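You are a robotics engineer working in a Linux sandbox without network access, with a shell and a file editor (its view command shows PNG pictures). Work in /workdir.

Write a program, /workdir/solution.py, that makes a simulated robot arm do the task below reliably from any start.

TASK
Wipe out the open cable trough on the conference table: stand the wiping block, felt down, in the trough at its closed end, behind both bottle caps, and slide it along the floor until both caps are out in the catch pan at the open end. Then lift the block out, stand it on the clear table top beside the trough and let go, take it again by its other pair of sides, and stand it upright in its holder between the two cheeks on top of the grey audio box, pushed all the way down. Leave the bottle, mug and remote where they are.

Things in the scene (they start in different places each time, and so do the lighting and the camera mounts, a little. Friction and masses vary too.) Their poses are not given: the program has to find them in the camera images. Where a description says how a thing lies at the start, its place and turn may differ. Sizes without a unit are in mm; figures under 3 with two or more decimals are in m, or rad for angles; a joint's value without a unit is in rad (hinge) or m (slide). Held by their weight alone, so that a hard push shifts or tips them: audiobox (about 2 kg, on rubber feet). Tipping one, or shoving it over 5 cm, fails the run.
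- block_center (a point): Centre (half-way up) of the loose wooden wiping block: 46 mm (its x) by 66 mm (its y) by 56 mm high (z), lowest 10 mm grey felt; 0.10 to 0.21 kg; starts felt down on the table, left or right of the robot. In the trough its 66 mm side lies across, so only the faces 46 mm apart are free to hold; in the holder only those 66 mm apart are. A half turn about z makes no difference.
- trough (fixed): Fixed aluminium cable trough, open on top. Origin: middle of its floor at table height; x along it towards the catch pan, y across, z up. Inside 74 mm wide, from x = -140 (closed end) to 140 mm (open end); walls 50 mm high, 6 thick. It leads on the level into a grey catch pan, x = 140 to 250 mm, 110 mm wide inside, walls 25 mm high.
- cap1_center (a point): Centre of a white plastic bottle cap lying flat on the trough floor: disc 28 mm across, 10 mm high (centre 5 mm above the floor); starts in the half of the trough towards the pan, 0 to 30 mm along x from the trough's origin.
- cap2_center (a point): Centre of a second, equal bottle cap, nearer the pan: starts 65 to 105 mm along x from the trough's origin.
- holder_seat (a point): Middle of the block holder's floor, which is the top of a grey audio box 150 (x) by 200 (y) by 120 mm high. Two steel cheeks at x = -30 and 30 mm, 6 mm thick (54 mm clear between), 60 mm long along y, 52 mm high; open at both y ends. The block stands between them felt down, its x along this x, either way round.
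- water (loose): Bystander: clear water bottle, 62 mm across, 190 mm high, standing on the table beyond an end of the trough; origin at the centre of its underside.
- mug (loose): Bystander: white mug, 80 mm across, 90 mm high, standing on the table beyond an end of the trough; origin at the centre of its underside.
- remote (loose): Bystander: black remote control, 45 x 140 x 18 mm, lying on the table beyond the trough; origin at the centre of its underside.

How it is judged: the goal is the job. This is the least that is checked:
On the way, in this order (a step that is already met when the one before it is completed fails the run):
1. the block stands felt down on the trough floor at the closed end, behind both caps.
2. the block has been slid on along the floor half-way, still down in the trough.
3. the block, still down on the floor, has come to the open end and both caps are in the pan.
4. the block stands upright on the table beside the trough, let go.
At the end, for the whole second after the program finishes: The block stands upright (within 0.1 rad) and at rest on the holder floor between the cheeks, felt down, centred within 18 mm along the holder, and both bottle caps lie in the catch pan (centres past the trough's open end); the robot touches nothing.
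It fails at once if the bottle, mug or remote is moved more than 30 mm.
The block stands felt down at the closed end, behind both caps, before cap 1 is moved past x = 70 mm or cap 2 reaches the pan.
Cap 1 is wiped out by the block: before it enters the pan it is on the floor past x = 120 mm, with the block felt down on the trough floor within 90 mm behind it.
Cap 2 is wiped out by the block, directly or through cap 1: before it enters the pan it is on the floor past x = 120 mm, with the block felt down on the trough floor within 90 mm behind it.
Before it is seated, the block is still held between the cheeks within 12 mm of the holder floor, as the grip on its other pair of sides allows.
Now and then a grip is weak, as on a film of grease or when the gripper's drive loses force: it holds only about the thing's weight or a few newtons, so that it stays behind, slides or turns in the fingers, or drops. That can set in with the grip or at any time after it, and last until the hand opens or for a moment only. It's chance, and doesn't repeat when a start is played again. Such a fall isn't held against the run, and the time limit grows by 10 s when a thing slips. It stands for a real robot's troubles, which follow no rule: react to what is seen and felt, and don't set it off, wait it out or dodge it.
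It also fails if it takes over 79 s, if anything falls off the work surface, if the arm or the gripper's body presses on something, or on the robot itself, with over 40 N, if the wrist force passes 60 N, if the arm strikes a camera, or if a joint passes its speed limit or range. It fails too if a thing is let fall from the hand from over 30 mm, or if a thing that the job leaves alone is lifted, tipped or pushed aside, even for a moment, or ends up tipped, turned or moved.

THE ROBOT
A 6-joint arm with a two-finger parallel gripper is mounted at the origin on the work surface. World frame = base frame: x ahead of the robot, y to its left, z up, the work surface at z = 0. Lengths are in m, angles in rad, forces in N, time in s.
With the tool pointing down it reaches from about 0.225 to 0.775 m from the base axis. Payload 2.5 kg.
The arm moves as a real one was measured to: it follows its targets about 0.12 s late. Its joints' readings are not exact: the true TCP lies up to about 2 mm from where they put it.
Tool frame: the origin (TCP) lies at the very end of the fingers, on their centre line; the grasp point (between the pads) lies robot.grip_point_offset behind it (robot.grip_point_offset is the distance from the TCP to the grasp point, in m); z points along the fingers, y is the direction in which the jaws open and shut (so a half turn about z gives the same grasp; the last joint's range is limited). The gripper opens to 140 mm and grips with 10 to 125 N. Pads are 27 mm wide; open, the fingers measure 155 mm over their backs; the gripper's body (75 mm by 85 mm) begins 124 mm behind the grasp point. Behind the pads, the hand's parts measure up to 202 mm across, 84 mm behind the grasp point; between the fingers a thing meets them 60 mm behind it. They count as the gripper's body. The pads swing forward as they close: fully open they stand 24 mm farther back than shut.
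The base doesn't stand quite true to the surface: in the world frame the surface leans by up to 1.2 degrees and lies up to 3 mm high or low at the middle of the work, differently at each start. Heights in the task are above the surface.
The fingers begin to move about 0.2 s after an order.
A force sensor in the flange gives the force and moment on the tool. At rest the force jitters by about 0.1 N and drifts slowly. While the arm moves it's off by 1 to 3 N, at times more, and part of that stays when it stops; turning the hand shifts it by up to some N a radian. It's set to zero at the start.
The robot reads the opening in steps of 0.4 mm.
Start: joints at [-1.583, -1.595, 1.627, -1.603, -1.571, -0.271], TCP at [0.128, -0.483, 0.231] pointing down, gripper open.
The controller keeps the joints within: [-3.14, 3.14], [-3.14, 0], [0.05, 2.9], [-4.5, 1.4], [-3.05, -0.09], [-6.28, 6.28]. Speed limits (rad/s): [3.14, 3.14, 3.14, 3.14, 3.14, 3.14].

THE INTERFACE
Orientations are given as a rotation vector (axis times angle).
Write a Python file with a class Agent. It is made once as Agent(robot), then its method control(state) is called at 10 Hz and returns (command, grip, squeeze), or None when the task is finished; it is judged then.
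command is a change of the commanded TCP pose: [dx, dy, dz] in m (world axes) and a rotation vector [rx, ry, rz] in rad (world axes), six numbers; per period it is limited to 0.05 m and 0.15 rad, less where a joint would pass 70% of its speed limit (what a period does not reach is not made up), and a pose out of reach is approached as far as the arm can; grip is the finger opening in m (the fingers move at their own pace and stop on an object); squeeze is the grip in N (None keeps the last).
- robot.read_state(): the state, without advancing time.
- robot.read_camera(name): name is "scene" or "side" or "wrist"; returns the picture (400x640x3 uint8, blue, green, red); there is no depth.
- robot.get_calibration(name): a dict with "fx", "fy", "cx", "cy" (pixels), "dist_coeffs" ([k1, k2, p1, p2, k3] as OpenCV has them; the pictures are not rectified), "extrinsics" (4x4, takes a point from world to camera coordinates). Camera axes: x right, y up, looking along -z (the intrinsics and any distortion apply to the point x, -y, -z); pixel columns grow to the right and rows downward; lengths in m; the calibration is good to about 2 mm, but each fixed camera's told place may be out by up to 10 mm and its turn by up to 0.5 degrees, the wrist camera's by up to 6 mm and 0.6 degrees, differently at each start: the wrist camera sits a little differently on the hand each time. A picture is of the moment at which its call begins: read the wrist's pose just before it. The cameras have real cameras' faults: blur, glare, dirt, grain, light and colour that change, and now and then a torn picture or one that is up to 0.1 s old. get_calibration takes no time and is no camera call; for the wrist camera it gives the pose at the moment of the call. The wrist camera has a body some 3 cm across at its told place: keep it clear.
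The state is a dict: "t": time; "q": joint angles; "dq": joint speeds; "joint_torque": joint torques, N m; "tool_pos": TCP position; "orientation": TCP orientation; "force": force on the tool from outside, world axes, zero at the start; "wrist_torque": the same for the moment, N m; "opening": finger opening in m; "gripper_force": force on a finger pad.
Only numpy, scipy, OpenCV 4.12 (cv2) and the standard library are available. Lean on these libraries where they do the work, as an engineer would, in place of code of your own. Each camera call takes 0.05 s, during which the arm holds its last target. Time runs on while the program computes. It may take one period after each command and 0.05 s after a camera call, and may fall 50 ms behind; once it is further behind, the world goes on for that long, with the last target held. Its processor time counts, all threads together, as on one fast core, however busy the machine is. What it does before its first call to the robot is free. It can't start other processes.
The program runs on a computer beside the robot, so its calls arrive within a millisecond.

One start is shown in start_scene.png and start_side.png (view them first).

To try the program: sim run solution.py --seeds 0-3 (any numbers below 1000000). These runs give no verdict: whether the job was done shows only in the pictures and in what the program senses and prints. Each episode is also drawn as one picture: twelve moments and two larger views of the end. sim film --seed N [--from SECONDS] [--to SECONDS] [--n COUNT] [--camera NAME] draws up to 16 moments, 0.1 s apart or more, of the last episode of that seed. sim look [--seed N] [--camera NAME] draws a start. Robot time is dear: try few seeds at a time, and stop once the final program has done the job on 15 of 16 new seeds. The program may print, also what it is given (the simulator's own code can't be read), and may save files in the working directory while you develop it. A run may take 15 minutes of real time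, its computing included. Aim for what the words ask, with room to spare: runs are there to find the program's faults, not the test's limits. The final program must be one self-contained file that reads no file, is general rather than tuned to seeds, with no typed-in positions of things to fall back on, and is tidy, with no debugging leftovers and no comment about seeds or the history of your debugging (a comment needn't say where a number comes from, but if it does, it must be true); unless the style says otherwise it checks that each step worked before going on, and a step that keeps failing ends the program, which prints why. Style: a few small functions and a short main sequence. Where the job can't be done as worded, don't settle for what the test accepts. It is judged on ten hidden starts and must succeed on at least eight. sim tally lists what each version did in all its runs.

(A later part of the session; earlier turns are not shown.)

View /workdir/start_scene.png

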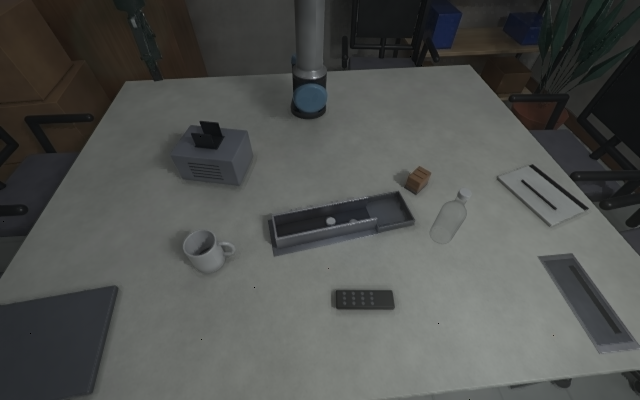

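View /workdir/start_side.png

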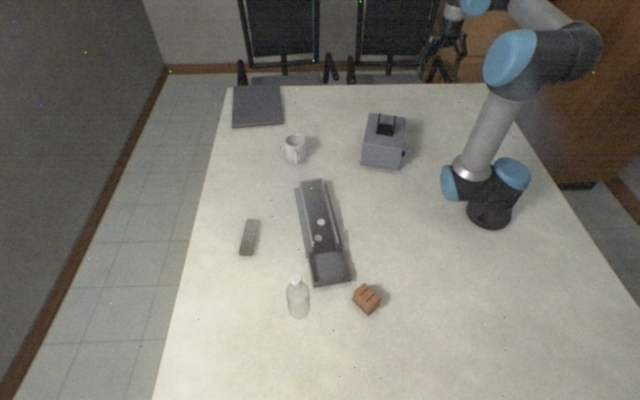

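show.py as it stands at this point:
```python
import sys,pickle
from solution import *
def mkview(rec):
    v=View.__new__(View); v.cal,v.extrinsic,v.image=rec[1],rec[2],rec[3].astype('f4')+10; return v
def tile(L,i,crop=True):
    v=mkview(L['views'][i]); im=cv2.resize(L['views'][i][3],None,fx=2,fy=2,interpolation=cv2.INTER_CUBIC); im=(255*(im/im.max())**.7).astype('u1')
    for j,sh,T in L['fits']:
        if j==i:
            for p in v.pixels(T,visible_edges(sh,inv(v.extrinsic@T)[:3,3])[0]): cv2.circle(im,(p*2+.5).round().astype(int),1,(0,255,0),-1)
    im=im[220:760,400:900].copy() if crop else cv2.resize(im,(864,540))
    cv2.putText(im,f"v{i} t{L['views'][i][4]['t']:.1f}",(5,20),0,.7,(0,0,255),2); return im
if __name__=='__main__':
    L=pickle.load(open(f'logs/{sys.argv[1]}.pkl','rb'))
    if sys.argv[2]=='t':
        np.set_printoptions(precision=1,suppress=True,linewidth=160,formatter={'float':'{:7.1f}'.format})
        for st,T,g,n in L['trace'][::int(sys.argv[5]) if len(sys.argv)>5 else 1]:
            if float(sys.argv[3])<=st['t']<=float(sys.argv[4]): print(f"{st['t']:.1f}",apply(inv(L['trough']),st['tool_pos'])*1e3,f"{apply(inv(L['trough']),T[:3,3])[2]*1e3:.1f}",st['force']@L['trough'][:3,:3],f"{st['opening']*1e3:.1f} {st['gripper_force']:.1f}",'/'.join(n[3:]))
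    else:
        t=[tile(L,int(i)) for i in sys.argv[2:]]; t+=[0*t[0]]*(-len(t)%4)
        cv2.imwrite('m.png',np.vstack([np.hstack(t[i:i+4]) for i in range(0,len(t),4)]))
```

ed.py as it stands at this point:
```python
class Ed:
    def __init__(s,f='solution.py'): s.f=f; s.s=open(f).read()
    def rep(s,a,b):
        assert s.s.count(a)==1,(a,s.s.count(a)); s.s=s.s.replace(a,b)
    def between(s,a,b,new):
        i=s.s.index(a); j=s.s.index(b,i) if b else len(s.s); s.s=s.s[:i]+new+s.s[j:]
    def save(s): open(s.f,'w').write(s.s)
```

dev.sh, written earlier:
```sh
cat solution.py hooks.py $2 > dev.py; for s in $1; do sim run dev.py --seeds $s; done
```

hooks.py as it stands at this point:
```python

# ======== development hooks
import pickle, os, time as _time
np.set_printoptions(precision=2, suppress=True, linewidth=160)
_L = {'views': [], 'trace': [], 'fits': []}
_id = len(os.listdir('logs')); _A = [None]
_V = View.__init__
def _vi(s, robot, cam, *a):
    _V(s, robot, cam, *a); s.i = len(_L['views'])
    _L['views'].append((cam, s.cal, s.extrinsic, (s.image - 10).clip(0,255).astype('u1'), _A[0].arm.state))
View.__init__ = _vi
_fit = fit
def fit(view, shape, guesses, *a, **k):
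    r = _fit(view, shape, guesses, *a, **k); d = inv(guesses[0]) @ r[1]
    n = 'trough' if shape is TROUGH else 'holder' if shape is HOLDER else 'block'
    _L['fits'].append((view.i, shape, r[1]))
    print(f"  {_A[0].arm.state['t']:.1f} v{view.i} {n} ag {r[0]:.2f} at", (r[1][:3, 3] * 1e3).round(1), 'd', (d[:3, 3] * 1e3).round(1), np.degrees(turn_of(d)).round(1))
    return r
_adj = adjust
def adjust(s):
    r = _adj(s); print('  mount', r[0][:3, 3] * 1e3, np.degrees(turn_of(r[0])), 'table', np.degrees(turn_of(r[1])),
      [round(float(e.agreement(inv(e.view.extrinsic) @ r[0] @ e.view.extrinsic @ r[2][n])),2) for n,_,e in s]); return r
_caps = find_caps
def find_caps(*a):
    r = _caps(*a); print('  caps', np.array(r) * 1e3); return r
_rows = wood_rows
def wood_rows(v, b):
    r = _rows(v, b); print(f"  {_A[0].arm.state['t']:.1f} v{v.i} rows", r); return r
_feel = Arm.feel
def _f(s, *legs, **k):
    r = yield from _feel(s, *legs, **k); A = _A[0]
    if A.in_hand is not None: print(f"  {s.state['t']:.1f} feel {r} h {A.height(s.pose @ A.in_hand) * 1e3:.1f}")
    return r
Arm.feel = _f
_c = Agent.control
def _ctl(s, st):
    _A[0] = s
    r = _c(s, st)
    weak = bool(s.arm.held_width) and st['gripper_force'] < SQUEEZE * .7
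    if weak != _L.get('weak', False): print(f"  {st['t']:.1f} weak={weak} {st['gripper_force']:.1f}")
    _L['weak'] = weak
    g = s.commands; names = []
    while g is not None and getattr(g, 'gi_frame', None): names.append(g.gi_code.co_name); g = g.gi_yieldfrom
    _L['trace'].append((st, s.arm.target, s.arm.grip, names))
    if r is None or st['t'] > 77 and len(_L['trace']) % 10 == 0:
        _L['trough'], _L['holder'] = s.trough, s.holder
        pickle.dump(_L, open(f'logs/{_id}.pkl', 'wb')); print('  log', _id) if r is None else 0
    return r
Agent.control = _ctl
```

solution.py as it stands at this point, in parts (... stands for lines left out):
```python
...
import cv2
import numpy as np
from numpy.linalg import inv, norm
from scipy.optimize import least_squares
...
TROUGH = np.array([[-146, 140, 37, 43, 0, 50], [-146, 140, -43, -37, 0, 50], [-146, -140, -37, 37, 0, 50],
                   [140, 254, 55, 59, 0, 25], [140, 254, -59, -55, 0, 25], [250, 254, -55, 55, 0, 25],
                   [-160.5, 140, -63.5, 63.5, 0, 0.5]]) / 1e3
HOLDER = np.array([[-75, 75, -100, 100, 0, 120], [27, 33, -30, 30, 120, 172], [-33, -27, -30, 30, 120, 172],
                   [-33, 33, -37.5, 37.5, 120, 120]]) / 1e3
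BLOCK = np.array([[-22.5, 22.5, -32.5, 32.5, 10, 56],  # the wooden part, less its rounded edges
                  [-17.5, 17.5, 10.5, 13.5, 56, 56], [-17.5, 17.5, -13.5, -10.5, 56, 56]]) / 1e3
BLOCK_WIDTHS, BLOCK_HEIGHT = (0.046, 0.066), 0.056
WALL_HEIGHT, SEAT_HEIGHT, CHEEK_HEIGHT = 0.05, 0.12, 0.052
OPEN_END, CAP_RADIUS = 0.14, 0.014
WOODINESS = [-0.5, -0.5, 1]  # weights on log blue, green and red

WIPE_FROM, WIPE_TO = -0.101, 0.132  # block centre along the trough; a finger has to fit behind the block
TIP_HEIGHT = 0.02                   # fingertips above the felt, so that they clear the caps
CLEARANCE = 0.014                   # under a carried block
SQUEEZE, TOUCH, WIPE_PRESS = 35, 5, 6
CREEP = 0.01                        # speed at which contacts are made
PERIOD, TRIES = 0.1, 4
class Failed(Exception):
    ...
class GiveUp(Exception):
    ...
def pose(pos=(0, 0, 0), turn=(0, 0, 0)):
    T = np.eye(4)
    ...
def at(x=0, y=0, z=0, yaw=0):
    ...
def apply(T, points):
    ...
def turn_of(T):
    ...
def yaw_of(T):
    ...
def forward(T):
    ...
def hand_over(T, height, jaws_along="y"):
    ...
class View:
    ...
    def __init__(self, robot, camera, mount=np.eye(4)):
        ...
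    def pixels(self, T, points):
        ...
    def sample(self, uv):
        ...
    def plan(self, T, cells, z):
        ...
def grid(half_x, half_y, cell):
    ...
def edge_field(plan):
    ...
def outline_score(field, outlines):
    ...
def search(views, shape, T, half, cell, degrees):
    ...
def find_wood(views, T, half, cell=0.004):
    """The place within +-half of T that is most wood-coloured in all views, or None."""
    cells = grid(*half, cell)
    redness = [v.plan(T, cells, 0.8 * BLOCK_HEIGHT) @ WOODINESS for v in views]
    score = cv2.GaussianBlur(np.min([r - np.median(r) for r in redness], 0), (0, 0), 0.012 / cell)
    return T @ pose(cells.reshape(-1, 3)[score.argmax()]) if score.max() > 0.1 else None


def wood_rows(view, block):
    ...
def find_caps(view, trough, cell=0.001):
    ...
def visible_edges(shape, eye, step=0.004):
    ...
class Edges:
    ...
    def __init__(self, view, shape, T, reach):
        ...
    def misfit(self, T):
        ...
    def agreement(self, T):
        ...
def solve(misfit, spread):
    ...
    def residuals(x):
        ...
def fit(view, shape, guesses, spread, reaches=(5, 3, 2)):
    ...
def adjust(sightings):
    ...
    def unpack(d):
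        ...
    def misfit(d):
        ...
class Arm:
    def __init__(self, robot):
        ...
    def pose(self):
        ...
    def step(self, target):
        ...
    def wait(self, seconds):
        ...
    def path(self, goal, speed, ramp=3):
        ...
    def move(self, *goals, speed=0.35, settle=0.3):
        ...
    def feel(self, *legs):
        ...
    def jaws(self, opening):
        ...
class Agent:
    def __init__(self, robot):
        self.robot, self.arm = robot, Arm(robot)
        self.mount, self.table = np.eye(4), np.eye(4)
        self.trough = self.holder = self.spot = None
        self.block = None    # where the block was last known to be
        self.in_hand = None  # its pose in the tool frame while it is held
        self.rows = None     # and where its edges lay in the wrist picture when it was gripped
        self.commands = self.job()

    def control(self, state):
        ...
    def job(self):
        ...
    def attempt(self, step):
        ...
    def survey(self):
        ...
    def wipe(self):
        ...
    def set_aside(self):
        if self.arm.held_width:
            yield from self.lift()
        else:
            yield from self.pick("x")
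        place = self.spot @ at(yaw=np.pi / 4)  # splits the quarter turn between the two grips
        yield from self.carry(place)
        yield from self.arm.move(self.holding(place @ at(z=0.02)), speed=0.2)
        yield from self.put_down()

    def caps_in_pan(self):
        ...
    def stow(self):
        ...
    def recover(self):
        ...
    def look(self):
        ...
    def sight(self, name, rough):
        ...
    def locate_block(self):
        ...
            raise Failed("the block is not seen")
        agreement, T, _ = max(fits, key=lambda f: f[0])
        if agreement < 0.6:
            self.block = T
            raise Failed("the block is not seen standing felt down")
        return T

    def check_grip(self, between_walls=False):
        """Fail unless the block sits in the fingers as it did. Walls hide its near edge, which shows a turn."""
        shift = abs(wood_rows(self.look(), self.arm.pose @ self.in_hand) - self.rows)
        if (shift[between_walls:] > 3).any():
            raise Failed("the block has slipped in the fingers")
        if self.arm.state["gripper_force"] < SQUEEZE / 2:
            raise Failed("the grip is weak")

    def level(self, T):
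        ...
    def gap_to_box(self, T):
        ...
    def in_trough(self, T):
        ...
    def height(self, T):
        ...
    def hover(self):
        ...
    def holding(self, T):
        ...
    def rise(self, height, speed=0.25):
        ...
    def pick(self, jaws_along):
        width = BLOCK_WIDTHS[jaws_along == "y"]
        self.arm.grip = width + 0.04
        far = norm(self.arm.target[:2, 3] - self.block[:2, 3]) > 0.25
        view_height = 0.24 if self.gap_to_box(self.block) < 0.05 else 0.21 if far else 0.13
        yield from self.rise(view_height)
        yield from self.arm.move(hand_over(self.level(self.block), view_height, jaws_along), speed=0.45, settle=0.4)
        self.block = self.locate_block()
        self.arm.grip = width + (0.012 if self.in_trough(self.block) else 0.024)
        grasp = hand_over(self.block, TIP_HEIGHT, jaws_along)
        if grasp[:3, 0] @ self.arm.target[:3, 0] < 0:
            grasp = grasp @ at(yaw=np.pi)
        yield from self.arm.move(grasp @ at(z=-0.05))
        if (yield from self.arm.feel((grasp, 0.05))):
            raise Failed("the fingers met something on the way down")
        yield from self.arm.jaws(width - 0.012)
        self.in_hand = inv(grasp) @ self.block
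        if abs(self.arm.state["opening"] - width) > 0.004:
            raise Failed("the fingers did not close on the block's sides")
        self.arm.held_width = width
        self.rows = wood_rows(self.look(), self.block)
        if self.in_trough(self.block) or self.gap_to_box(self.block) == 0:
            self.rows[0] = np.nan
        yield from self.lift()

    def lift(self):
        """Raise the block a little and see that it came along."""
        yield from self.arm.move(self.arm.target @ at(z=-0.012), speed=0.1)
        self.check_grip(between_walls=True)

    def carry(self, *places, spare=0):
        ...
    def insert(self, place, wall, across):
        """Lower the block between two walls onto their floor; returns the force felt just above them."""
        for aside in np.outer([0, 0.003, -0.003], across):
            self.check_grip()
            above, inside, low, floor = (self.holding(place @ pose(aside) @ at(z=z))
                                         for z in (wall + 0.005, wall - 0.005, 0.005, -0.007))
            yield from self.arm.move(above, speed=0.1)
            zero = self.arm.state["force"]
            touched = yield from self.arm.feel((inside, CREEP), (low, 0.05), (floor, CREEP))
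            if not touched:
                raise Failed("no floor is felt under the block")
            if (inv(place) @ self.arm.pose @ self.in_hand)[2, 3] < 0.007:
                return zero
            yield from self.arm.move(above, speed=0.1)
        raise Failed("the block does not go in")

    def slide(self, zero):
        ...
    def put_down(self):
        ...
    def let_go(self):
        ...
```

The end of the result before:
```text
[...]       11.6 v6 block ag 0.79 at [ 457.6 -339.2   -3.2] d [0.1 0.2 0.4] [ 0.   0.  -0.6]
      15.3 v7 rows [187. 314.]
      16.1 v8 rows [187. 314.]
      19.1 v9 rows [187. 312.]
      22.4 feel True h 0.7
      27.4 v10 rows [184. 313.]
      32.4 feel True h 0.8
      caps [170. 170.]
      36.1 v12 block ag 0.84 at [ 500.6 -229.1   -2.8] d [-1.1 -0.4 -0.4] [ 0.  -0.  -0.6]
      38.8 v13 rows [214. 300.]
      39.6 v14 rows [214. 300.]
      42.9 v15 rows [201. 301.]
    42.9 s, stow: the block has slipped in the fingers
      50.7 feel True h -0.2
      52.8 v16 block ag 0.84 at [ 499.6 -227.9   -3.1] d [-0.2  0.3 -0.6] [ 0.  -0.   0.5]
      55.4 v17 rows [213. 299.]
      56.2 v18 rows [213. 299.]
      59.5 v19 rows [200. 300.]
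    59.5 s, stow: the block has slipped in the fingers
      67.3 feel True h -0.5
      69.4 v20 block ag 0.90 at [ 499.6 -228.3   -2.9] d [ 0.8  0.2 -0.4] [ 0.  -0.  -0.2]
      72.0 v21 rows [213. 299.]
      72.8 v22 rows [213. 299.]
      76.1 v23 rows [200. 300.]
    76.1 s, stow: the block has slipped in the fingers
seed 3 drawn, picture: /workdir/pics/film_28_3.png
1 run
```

```bash
cd /workdir; ls logs; python3 - <<'E'
from show import *
t=[]
for l,ids in ((2,(7,8,10,12,20,22)),(3,(13,15,17)),(4,(13,15,7))):
    L=pickle.load(open(f'logs/{l}.pkl','rb')); t+=[tile(L,i) for i in ids]
cv2.imwrite('m.png',np.vstack([np.hstack(t[i:i+4])[:480] for i in range(0,len(t),4)]))
E
python3 show.py 2 t 15.4 17
```

View /workdir/m.png

```text
0.pkl
1.pkl
2.pkl
3.pkl
4.pkl
15.4 [ -411.9   381.1    20.1] 20.1 [    9.1    11.4     1.9] 47.7 1.2 pick/jaws/wait/step
15.5 [ -412.0   380.9    20.3] 20.1 [    5.9     0.7     2.5] 44.8 35.6 pick/jaws/wait/step
15.6 [ -412.0   380.9    20.3] 22.1 [    6.0     0.9     2.3] 44.8 35.5 pick/lift/move/step
15.9 [ -411.8   381.0    20.4] 26.1 [    6.3     1.3    -1.6] 45.5 12.7 pick/lift/move/step
16.0 [ -411.7   381.1    22.1] 30.1 [    6.2     1.2    -1.3] 45.5 12.1 pick/lift/move/step
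16.1 [ -411.7   381.0    25.5] 32.1 [    6.1     1.3    -1.2] 45.5 11.1 pick/lift/move/step
16.2 [ -411.8   381.0    29.2] 32.1 [    6.9     1.3    -0.9] 45.5 10.1 pick/lift/move/wait/step
16.3 [ -411.8   381.0    31.3] 32.1 [    7.3     1.0    -0.8] 45.5 11.8 pick/lift/move/wait/step
16.4 [ -411.8   381.0    31.9] 32.1 [    6.9     1.0    -1.3] 45.5 12.8 pick/lift/move/wait/step
16.5 [ -411.8   381.0    32.0] 31.2 [    6.8     1.1    -1.1] 45.5 12.8 put_down/_f/feel/step
16.7 [ -411.8   381.0    31.9] 30.2 [    7.2     0.6     1.1] 45.5 13.0 put_down/_f/feel/step
16.8 [ -411.9   381.0    31.3] 29.3 [    7.0     1.1     1.0] 45.5 13.2 put_down/_f/feel/step
16.9 [ -411.9   381.0    30.4] 28.3 [    7.0     1.2     1.5] 45.5 13.5 put_down/_f/feel/step
```

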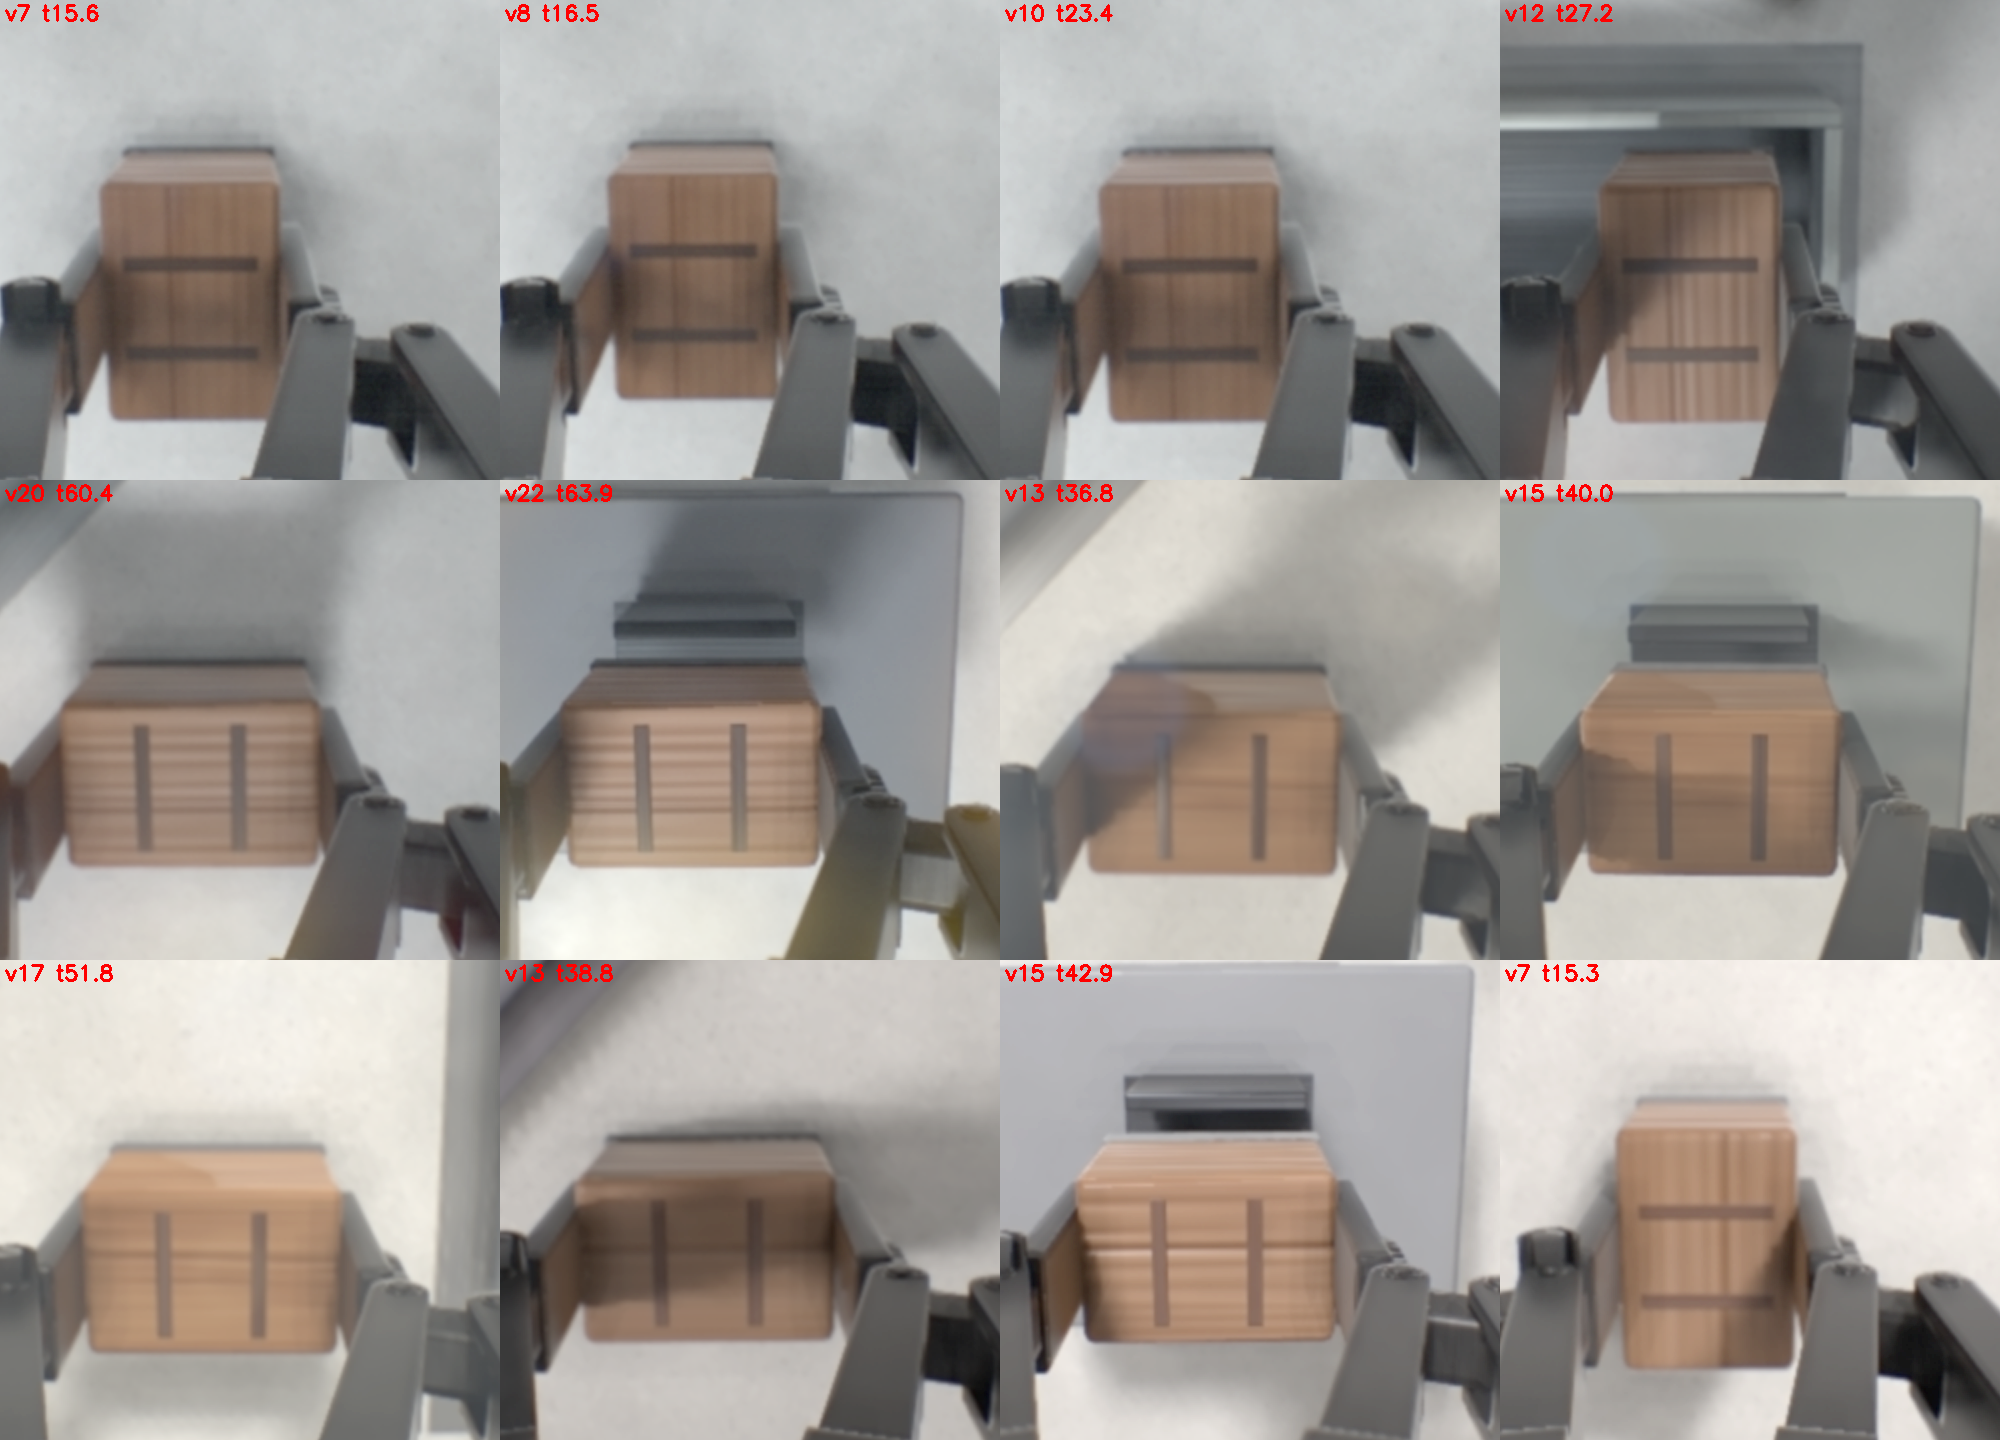

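```bash
cd /workdir; python3 - <<'E'
from ed import Ed
e=Ed()
e.between("def wood_rows","def find_caps",'''def top_pattern(view, block, margin=0):
    """The thin dark marks (grooves and grain) on the block's top, as a picture of PATTERN_CELL pixels."""
    top = view.plan(block, grid(0.021 + margin, 0.028 + margin, PATTERN_CELL), BLOCK_HEIGHT).mean(2)
    return cv2.morphologyEx(top, cv2.MORPH_BLACKHAT, np.ones((13, 13)))


def pattern_shift(view, block, pattern):
    """How far the block's top seems to have moved since its pattern was taken; infinite if it is not there."""
    score = cv2.matchTemplate(top_pattern(view, block, 0.008), pattern, cv2.TM_CCOEFF_NORMED)
    _, best, _, place = cv2.minMaxLoc(score)
    return norm(np.multiply(place, PATTERN_CELL) - 0.008) if best > 0.4 else np.inf


''')
e.rep("WOODINESS for v","[-0.5, -0.5, 1] for v")
e.rep("WOODINESS = [-0.5, -0.5, 1]  # weights on log blue, green and red\n","PATTERN_CELL = 0.0004\n")
e.rep("self.rows = None     # and where its edges lay in the wrist picture when it was gripped","self.pattern = None  # and how its top looked when it was gripped")
e.between("    def check_grip","        if self.arm.state[\"gripper_force",'''    def check_grip(self):
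        """Fail unless the block sits in the fingers as it did when it was gripped."""
        if pattern_shift(self.look(), self.arm.pose @ self.in_hand, self.pattern) > 0.0015:
            raise Failed("the block has slipped in the fingers")
''')
e.between("        self.rows = wood_rows","        yield from self.lift()\n\n    def lift","        self.pattern = top_pattern(self.look(), self.arm.pose @ self.in_hand)\n")
e.rep("check_grip(between_walls=True)","check_grip()")
e.save()
h=Ed('hooks.py')
h.between("_rows = wood","_feel = Arm","""_ps = pattern_shift
def pattern_shift(v, b, p):
    r = _ps(v, b, p); print(f"  {_A[0].arm.state['t']:.1f} v{v.i} shift {r*1e3:.1f} score {cv2.matchTemplate(top_pattern(v, b, 0.008), p, cv2.TM_CCOEFF_NORMED).max():.2f}"); return r
""")
h.save()
E
cat > t4.py <<'E'
from show import *
for l,groups in ((1,[(7,8,9,10),(13,14,15)]),(2,[(7,8),(10,11,12),(14,15,16,17),(20,21,22),(24,25,26)]),(3,[(7,8,9,10),(13,14,15),(17,18,19)]),(4,[(7,8,9,10),(13,14,15),(17,18,19)])):
    L=pickle.load(open(f'logs/{l}.pkl','rb'))
    H=lambda i:pose(L['views'][i][4]['tool_pos'],L['views'][i][4]['orientation'])
    for g in groups:
        T=[f[2] for f in L['fits'] if f[0]<g[0]][-1]; G=inv(H(g[0]))@T
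        p=top_pattern(mkview(L['views'][g[0]]),T)
        print(l,g,[(round(float(pattern_shift(v:=mkview(L['views'][i]),H(i)@G,p))*1e3,1),round(float(cv2.matchTemplate(top_pattern(v,H(i)@G,.008),p,cv2.TM_CCOEFF_NORMED).max()),2)) for i in g[1:]])
E
python3 t4.py
```

```text
1 (7, 8, 9, 10) [(0.0, 0.93), (1.2, 0.83), (1.2, 0.84)]
1 (13, 14, 15) [(0.0, 0.98), (0.4, 0.82)]
2 (7, 8) [(4.0, 0.79)]
2 (10, 11, 12) [(0.0, 0.97), (0.0, 0.86)]
2 (14, 15, 16, 17) [(0.0, 0.9), (0.0, 0.87), (0.0, 0.83)]
2 (20, 21, 22) [(0.0, 0.98), (0.0, 0.95)]
2 (24, 25, 26) [(0.0, 0.97), (0.0, 0.83)]
3 (7, 8, 9, 10) [(0.0, 0.96), (0.9, 0.69), (0.6, 0.62)]
3 (13, 14, 15) [(0.0, 0.97), (0.4, 0.84)]
3 (17, 18, 19) [(0.0, 0.99), (0.0, 0.92)]
4 (7, 8, 9, 10) [(0.0, 0.95), (0.8, 0.8), (0.4, 0.77)]
4 (13, 14, 15) [(0.0, 0.97), (0.8, 0.85)]
4 (17, 18, 19) [(0.0, 0.9), (1.6, 0.74)]
```

```bash
cd /workdir; cat > t4.py <<'E'
from show import *
for l,groups in ((1,[(7,8,9,10),(13,14,15)]),(2,[(7,8),(10,11,12),(14,15,16,17),(20,21,22),(24,25,26)]),(3,[(7,8,9,10),(13,14,15),(17,18,19)]),(4,[(7,8,9,10),(13,14,15),(17,18,19)])):
    L=pickle.load(open(f'logs/{l}.pkl','rb'))
    H=lambda i:pose(L['views'][i][4]['tool_pos'],L['views'][i][4]['orientation'])
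    for g in groups:
        T=[f[2] for f in L['fits'] if f[0]<g[0]][-1]; G=inv(H(g[0]))@T
        p=top_pattern(mkview(L['views'][g[0]]),T); o=[]
        for i in g[1:]:
            sc=cv2.matchTemplate(top_pattern(mkview(L['views'][i]),H(i)@G,.008),p,cv2.TM_CCOEFF_NORMED)
            o.append(((G[:2,:2]@(np.array(cv2.minMaxLoc(sc)[3])*.4-8)).round(1).tolist(),round(float(sc.max()),2)))
        print(l,g,o)
L=pickle.load(open(f'logs/1.pkl','rb'));t=[tile(L,i) for i in (7,9)]
L=pickle.load(open(f'logs/4.pkl','rb'));t+=[tile(L,i) for i in (17,19)]
cv2.imwrite('m.png',np.hstack(t))
E
python3 t4.py
```

View /workdir/m.png

```text
1 (7, 8, 9, 10) [([0.0, 0.0], 0.93), ([-0.0, -1.2], 0.83), ([-0.0, -1.2], 0.84)]
1 (13, 14, 15) [([0.0, 0.0], 0.98), ([0.4, 0.0], 0.82)]
2 (7, 8) [([4.0, 0.0], 0.79)]
2 (10, 11, 12) [([0.0, 0.0], 0.97), ([0.0, 0.0], 0.86)]
2 (14, 15, 16, 17) [([0.0, 0.0], 0.9), ([0.0, 0.0], 0.87), ([0.0, 0.0], 0.83)]
2 (20, 21, 22) [([0.0, 0.0], 0.98), ([0.0, 0.0], 0.95)]
2 (24, 25, 26) [([0.0, 0.0], 0.97), ([0.0, 0.0], 0.83)]
3 (7, 8, 9, 10) [([0.0, 0.0], 0.96), ([0.4, -0.8], 0.69), ([0.4, -0.4], 0.62)]
3 (13, 14, 15) [([0.0, 0.0], 0.97), ([0.4, -0.0], 0.84)]
3 (17, 18, 19) [([0.0, 0.0], 0.99), ([0.0, 0.0], 0.92)]
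4 (7, 8, 9, 10) [([0.0, 0.0], 0.95), ([0.0, -0.8], 0.8), ([0.0, -0.4], 0.77)]
4 (13, 14, 15) [([0.0, 0.0], 0.97), ([0.8, -0.0], 0.85)]
4 (17, 18, 19) [([0.0, 0.0], 0.9), ([1.6, -0.0], 0.74)]
```

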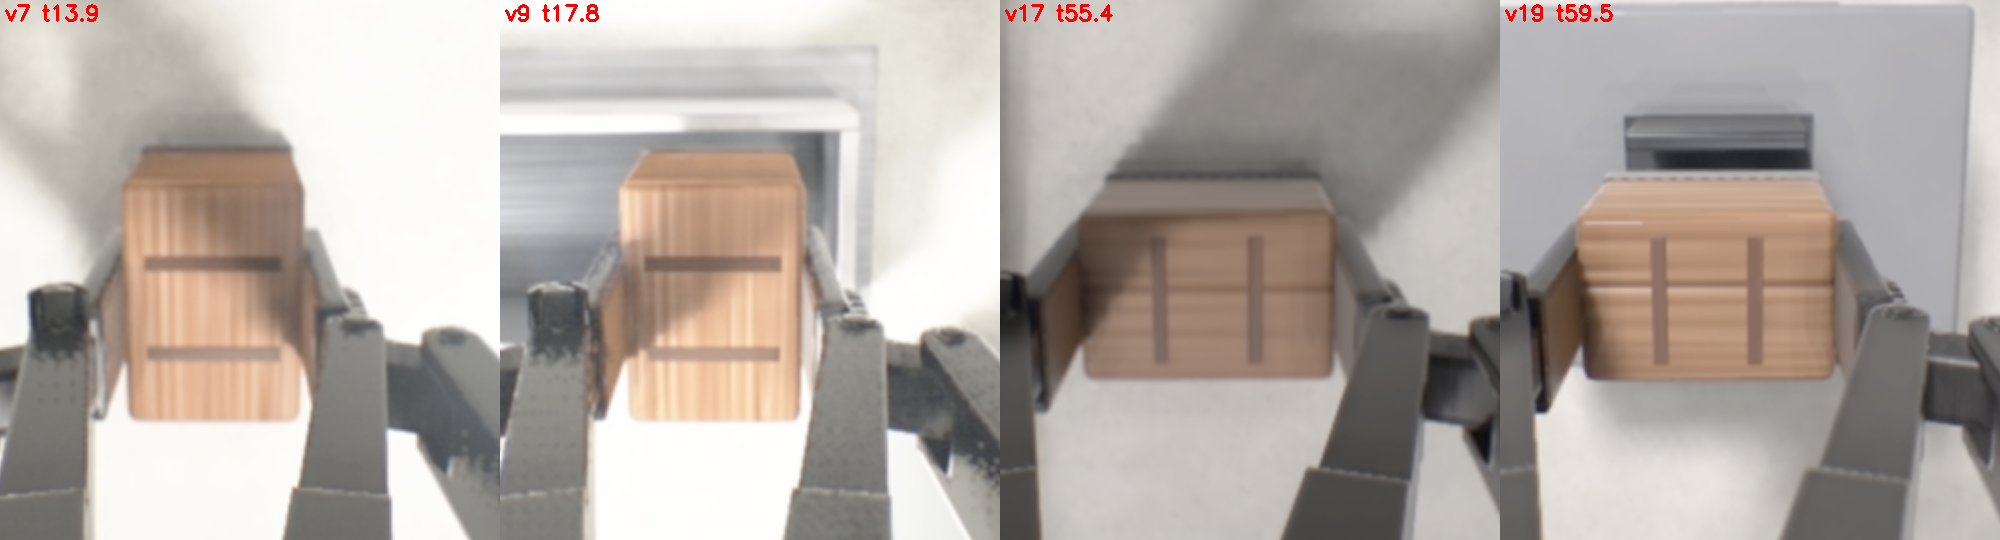

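```bash
cd /workdir; python3 - <<'E'
from ed import Ed
e=Ed()
e.between("def top_pattern","def pattern_shift",'''def top_pattern(view, block, margin=0):
    """The two grooves in the block's top, without the grain that runs across them."""
    red = view.plan(block, grid(0.021 + margin, 0.02 + margin, PATTERN_CELL), BLOCK_HEIGHT)[..., 2]
    return np.minimum(cv2.morphologyEx(red, cv2.MORPH_BLACKHAT, np.ones((15, 1))), 0.15)


''')
e.save()
E
python3 t4.py
```

```text
1 (7, 8, 9, 10) [([0.0, 0.0], 0.99), ([0.0, 0.4], 0.94), ([0.0, 0.4], 0.94)]
1 (13, 14, 15) [([0.0, 0.0], 1.0), ([0.0, 0.0], 0.99)]
2 (7, 8) [([4.4, 0.4], 0.82)]
2 (10, 11, 12) [([0.0, 0.0], 0.99), ([0.0, 0.0], 0.96)]
2 (14, 15, 16, 17) [([0.0, 0.0], 0.99), ([0.0, 0.0], 0.98), ([0.0, 0.0], 0.97)]
2 (20, 21, 22) [([0.0, 0.0], 1.0), ([0.0, 0.0], 0.99)]
2 (24, 25, 26) [([0.0, 0.0], 0.99), ([0.4, -0.0], 0.97)]
3 (7, 8, 9, 10) [([0.0, 0.0], 1.0), ([0.0, 0.0], 0.82), ([-0.0, 0.4], 0.8)]
3 (13, 14, 15) [([0.0, 0.0], 0.98), ([0.0, 0.0], 0.9)]
3 (17, 18, 19) [([0.0, 0.0], 1.0), ([0.0, 0.0], 0.99)]
4 (7, 8, 9, 10) [([0.0, 0.0], 0.99), ([-0.0, 0.4], 0.95), ([-0.0, 0.4], 0.96)]
4 (13, 14, 15) [([0.0, 0.0], 1.0), ([0.0, 0.0], 0.98)]
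4 (17, 18, 19) [([0.0, 0.0], 0.96), ([0.0, 0.0], 0.93)]
```

```bash
cd /workdir; sed -i 's/self.pattern) > 0.0015/self.pattern) > 0.0013/' solution.py; sh dev.sh "1 3 4 6 8 12" | grep -v -e "holder ag" -e "trough ag" -e "^1 run" -e printed:
```

```text
seed 1: ran (64.78 s, 2.58 s of it while the program computed)
  peaks (forces smoothed over 0.04 s; joint_speed as a share of its limit): {'wrist_N': 12.12, 'joint_speed': 0.5}
      mount [-2.32  3.75  0.31] [-0.04 -0.32 -0.5 ] table [-0.41  0.64  0.  ] [0.85, 0.85, 0.79, 0.84]
      12.6 v6 block ag 0.89 at [ 388.9 -398.9    6.1] d [-0.6 -0.4  0. ] [-0.  -0.  -0.5]
      16.6 v8 shift 0.0 score 0.99
      19.6 v9 shift 0.0 score 0.96
      22.9 feel True h 0.9
      27.9 v10 shift 0.0 score 0.96
      32.8 feel True h 1.3
      caps [170. 170.]
      36.5 v12 block ag 0.80 at [580.3 -32.7   1. ] d [ 0.5  0.5 -0.4] [ 0.   0.  -0.1]
      40.0 v14 shift 0.0 score 1.00
      42.7 v15 shift 0.0 score 1.00
      45.9 feel True h 122.8
      47.5 v16 block ag 0.71 at [457.9 339.4   0.1] d [ 0.7 -0.5  0. ] [-0.   0.  -0.1]
      47.5 v16 block ag 0.66 at [489.5 336.4 119.8] d [0.2 0.4 0.1] [ 0.  -0.   1.4]
    47.5 s, stow: the block is [ -31.    4. -120.] mm off its seat
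      50.0 v17 block ag 0.52 at [497.6 338.   -0.5] d [ 0.9 -0.3 -0.1] [-0.  -0.   0.9]
      50.0 v17 block ag 0.81 at [489.3 336.1 120.3] d [-0.3  0.6  0.6] [ 0. -0. -0.]
      54.6 v19 shift 0.0 score 1.00
      58.2 v20 shift 0.4 score 0.99
      61.5 feel True h 121.2
      63.2 v21 block ag 0.64 at [473.8 319.6  -0.2] d [-1.9 -2.  -0.2] [-0.   0.   1.1]
      63.2 v21 block ag 0.85 at [488.6 336.5 119.8] d [-0.6  0.2  0.1] [ 0.  -0.  -0.9]
    Done: both caps are in the pan and the block is seated.
      log 5
seed 1 drawn, picture: /workdir/pics/film_29_1.png
seed 3: ran (49.28 s, 2.33 s of it while the program computed)
  peaks (forces smoothed over 0.04 s; joint_speed as a share of its limit): {'wrist_N': 19.41, 'joint_speed': 0.6}
      mount [2.16 0.48 0.31] [-0.16 -0.47 -0.34] table [ 0.1 -1.3  0. ] [0.93, 0.94, 0.82, 0.82]
      11.6 v6 block ag 0.81 at [ 457.6 -339.2   -3.2] d [0.  0.8 0.4] [ 0.   0.  -0.7]
      16.1 v8 shift 0.0 score 1.00
      19.1 v9 shift 0.4 score 0.95
      22.4 feel True h 0.8
      27.4 v10 shift 0.4 score 0.96
      32.4 feel True h 0.8
      caps [170. 170.]
      36.1 v12 block ag 0.85 at [ 500.6 -229.1   -2.9] d [-1.1 -0.5 -0.4] [ 0.  -0.  -0.6]
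      39.6 v14 shift 0.0 score 1.00
      42.9 v15 shift 0.0 score 0.98
      46.0 feel True h 122.6
      47.7 v16 block ag 0.41 at [409.2 298.7  -3.7] d [ 1.8  0.1 -0. ] [ 0.   0.  -0.5]
      47.7 v16 block ag 0.79 at [441.6 338.3 117.1] d [ 0.6 -0.  -0.1] [ 0.  -0.   0.5]
    Done: both caps are in the pan and the block is seated.
      log 6
seed 3 drawn, picture: /workdir/pics/film_30_3.png
seed 4: ran (48.54 s, 2.29 s of it while the program computed)
  peaks (forces smoothed over 0.04 s; joint_speed as a share of its limit): {'wrist_N': 16.41, 'joint_speed': 0.53}
      mount [ 0.33 -0.6   0.36] [-0.13 -0.11 -0.55] table [-0.32  0.1  -0.  ] [0.81, 0.83, 0.85, 0.9]
      11.5 v6 block ag 0.84 at [ 425.  -314.1    0.6] d [ 1.1  0.6 -0.2] [ 0.  -0.   0.4]
      15.8 v8 shift 0.0 score 0.99
      18.5 v9 shift 0.4 score 0.91
      22.1 feel True h -1.6
      27.1 v10 shift 0.4 score 0.91
      32.1 feel True h -0.5
      caps [169. 169.]
      35.9 v12 block ag 0.79 at [ 502.  -177.     0.1] d [ 0.2 -0.7  0.2] [-0.   0.  -0.1]
      39.3 v14 shift 0.0 score 0.99
      42.0 v15 shift 0.0 score 0.94
      45.3 feel True h 121.7
      47.0 v16 block ag 0.62 at [441.9 237.3  -2.7] d [-0.7  1.4 -0.4] [-0.   0.   0.1]
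      47.0 v16 block ag 0.79 at [473.2 239.2 117.5] d [-0.   0.3 -0.2] [ 0.  -0.  -0.8]
    Done: both caps are in the pan and the block is seated.
      log 7
seed 4 drawn, picture: /workdir/pics/film_31_4.png
seed 6: ran (46.64 s, 2.39 s of it while the program computed)
  peaks (forces smoothed over 0.04 s; joint_speed as a share of its limit): {'wrist_N': 10.88, 'joint_speed': 0.53}
      mount [-0.35  3.38 -0.78] [ 0.05  0.2  -0.36] table [0.46 0.49 0.  ] [0.8, 0.61, 0.78, 0.89]
      10.2 v6 block ag 0.70 at [487.3 296.3   8.4] d [ 0.2 -0.2  0.3] [-0.   0.  -0.8]
      14.5 v8 shift 0.0 score 0.99
      17.3 v9 shift 0.4 score 0.93
      20.6 feel True h 1.6
      25.6 v10 shift 0.8 score 0.92
      30.3 feel True h 2.0
      caps [169. 170.]
      34.1 v12 block ag 0.71 at [458.2 -60.7   5.6] d [0.3 0.6 0.1] [ 0.   0.  -0.4]
      37.5 v14 shift 0.0 score 0.98
      40.1 v15 shift 0.0 score 0.98
      43.4 feel True h 122.4
      45.1 v16 block ag 0.50 at [ 449.3 -452.5    2.6] d [0.9 2.2 0.1] [ 0.  -0.  -1.5]
      45.1 v16 block ag 0.77 at [ 486.3 -416.3  122.6] d [ 0.2 -0.3  0.1] [-0.  -0.   0.7]
    Done: both caps are in the pan and the block is seated.
      log 8
seed 6 drawn, picture: /workdir/pics/film_32_6.png
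seed 8: stopped at 47.68 s: the force at the wrist passed 60 N (47.68 s, 2.16 s of it while the program computed)
  peaks (forces smoothed over 0.04 s; joint_speed as a share of its limit): {'wrist_N': 62.27, 'joint_speed': 0.52}
      mount [-0.68  2.15  0.16] [-0.11 -0.05  0.09] table [-0.42  0.09  0.  ] [0.91, 0.93, 0.84, 0.78]
      11.7 v6 block ag 0.92 at [ 455.2 -188.2    2.2] d [ 1.  -0.5 -0.2] [ 0.  -0.  -2.1]
      15.5 weak=True 4.8
      16.1 v8 shift 4.4 score 0.83
    16.1 s, wipe: the block has slipped in the fingers
      18.2 feel False h -5.9
      18.2 weak=False 4.8
      22.7 v9 block ag 0.82 at [ 456.  -188.9    3.1] d [-0.8  0.8  0.6] [ 0.  -0.  -0.3]
      26.1 v11 shift 0.0 score 0.99
      29.2 v12 shift 0.4 score 0.95
      30.6 feel True h 52.5
      32.6 v13 shift 0.4 score 0.95
      33.9 feel True h 52.6
      35.6 v14 shift 0.4 score 0.95
      36.8 feel True h 52.4
    38.5 s, wipe: the block does not go in
      43.9 feel True h 4.0
      46.1 v15 block ag 0.71 at [608.5  23.8   0.1] d [ 0.4  0.1 -0.5] [-0.   0.  -1.9]
seed 8 drawn, picture: /workdir/pics/film_33_8.png
seed 12: ran (53.68 s, 2.27 s of it while the program computed)
  peaks (forces smoothed over 0.04 s; joint_speed as a share of its limit): {'wrist_N': 11.27, 'joint_speed': 0.53}
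      mount [-0.66 -0.21 -1.07] [-0.01 -0.15 -0.09] table [-0.05 -0.8   0.  ] [0.75, 0.83, 0.89, 0.85]
      10.3 v6 block ag 0.82 at [495.1 320.6   2.4] d [-0.3  0.9  0.2] [-0.   0.   0.3]
      14.6 v8 shift 0.0 score 0.98
      17.6 v9 shift 0.0 score 0.81
      20.5 feel True h 4.1
      25.5 v10 shift 0.0 score 0.85
      30.1 feel True h 3.3
      caps [168. 168.]
      33.8 v12 block ag 0.83 at [554.2 -40.8   3.5] d [-0.5 -0.2  0.1] [ 0.   0.  -1.1]
      36.6 weak=True 10.5
      37.2 v14 shift 4.0 score 0.85
    37.2 s, stow: the block has slipped in the fingers
      39.4 feel False h -5.8
      39.4 weak=False 10.6
      41.5 v15 block ag 0.77 at [554.8 -41.    3.5] d [-1.5 -0.4  0.1] [ 0.  -0.   0.1]
      44.9 v17 shift 0.0 score 0.99
      47.2 v18 shift 0.0 score 0.97
      50.4 feel True h 123.0
      52.1 v19 block ag 0.66 at [ 476.2 -269.4    2.6] d [1.  0.9 0.1] [-0.   0.  -0.8]
      52.1 v19 block ag 0.84 at [ 504.7 -297.   123.4] d [-0.2 -0.   0.4] [ 0.   0.  -0.1]
    Done: both caps are in the pan and the block is seated.
      log 9
seed 12 drawn, picture: /workdir/pics/film_34_12.png
```

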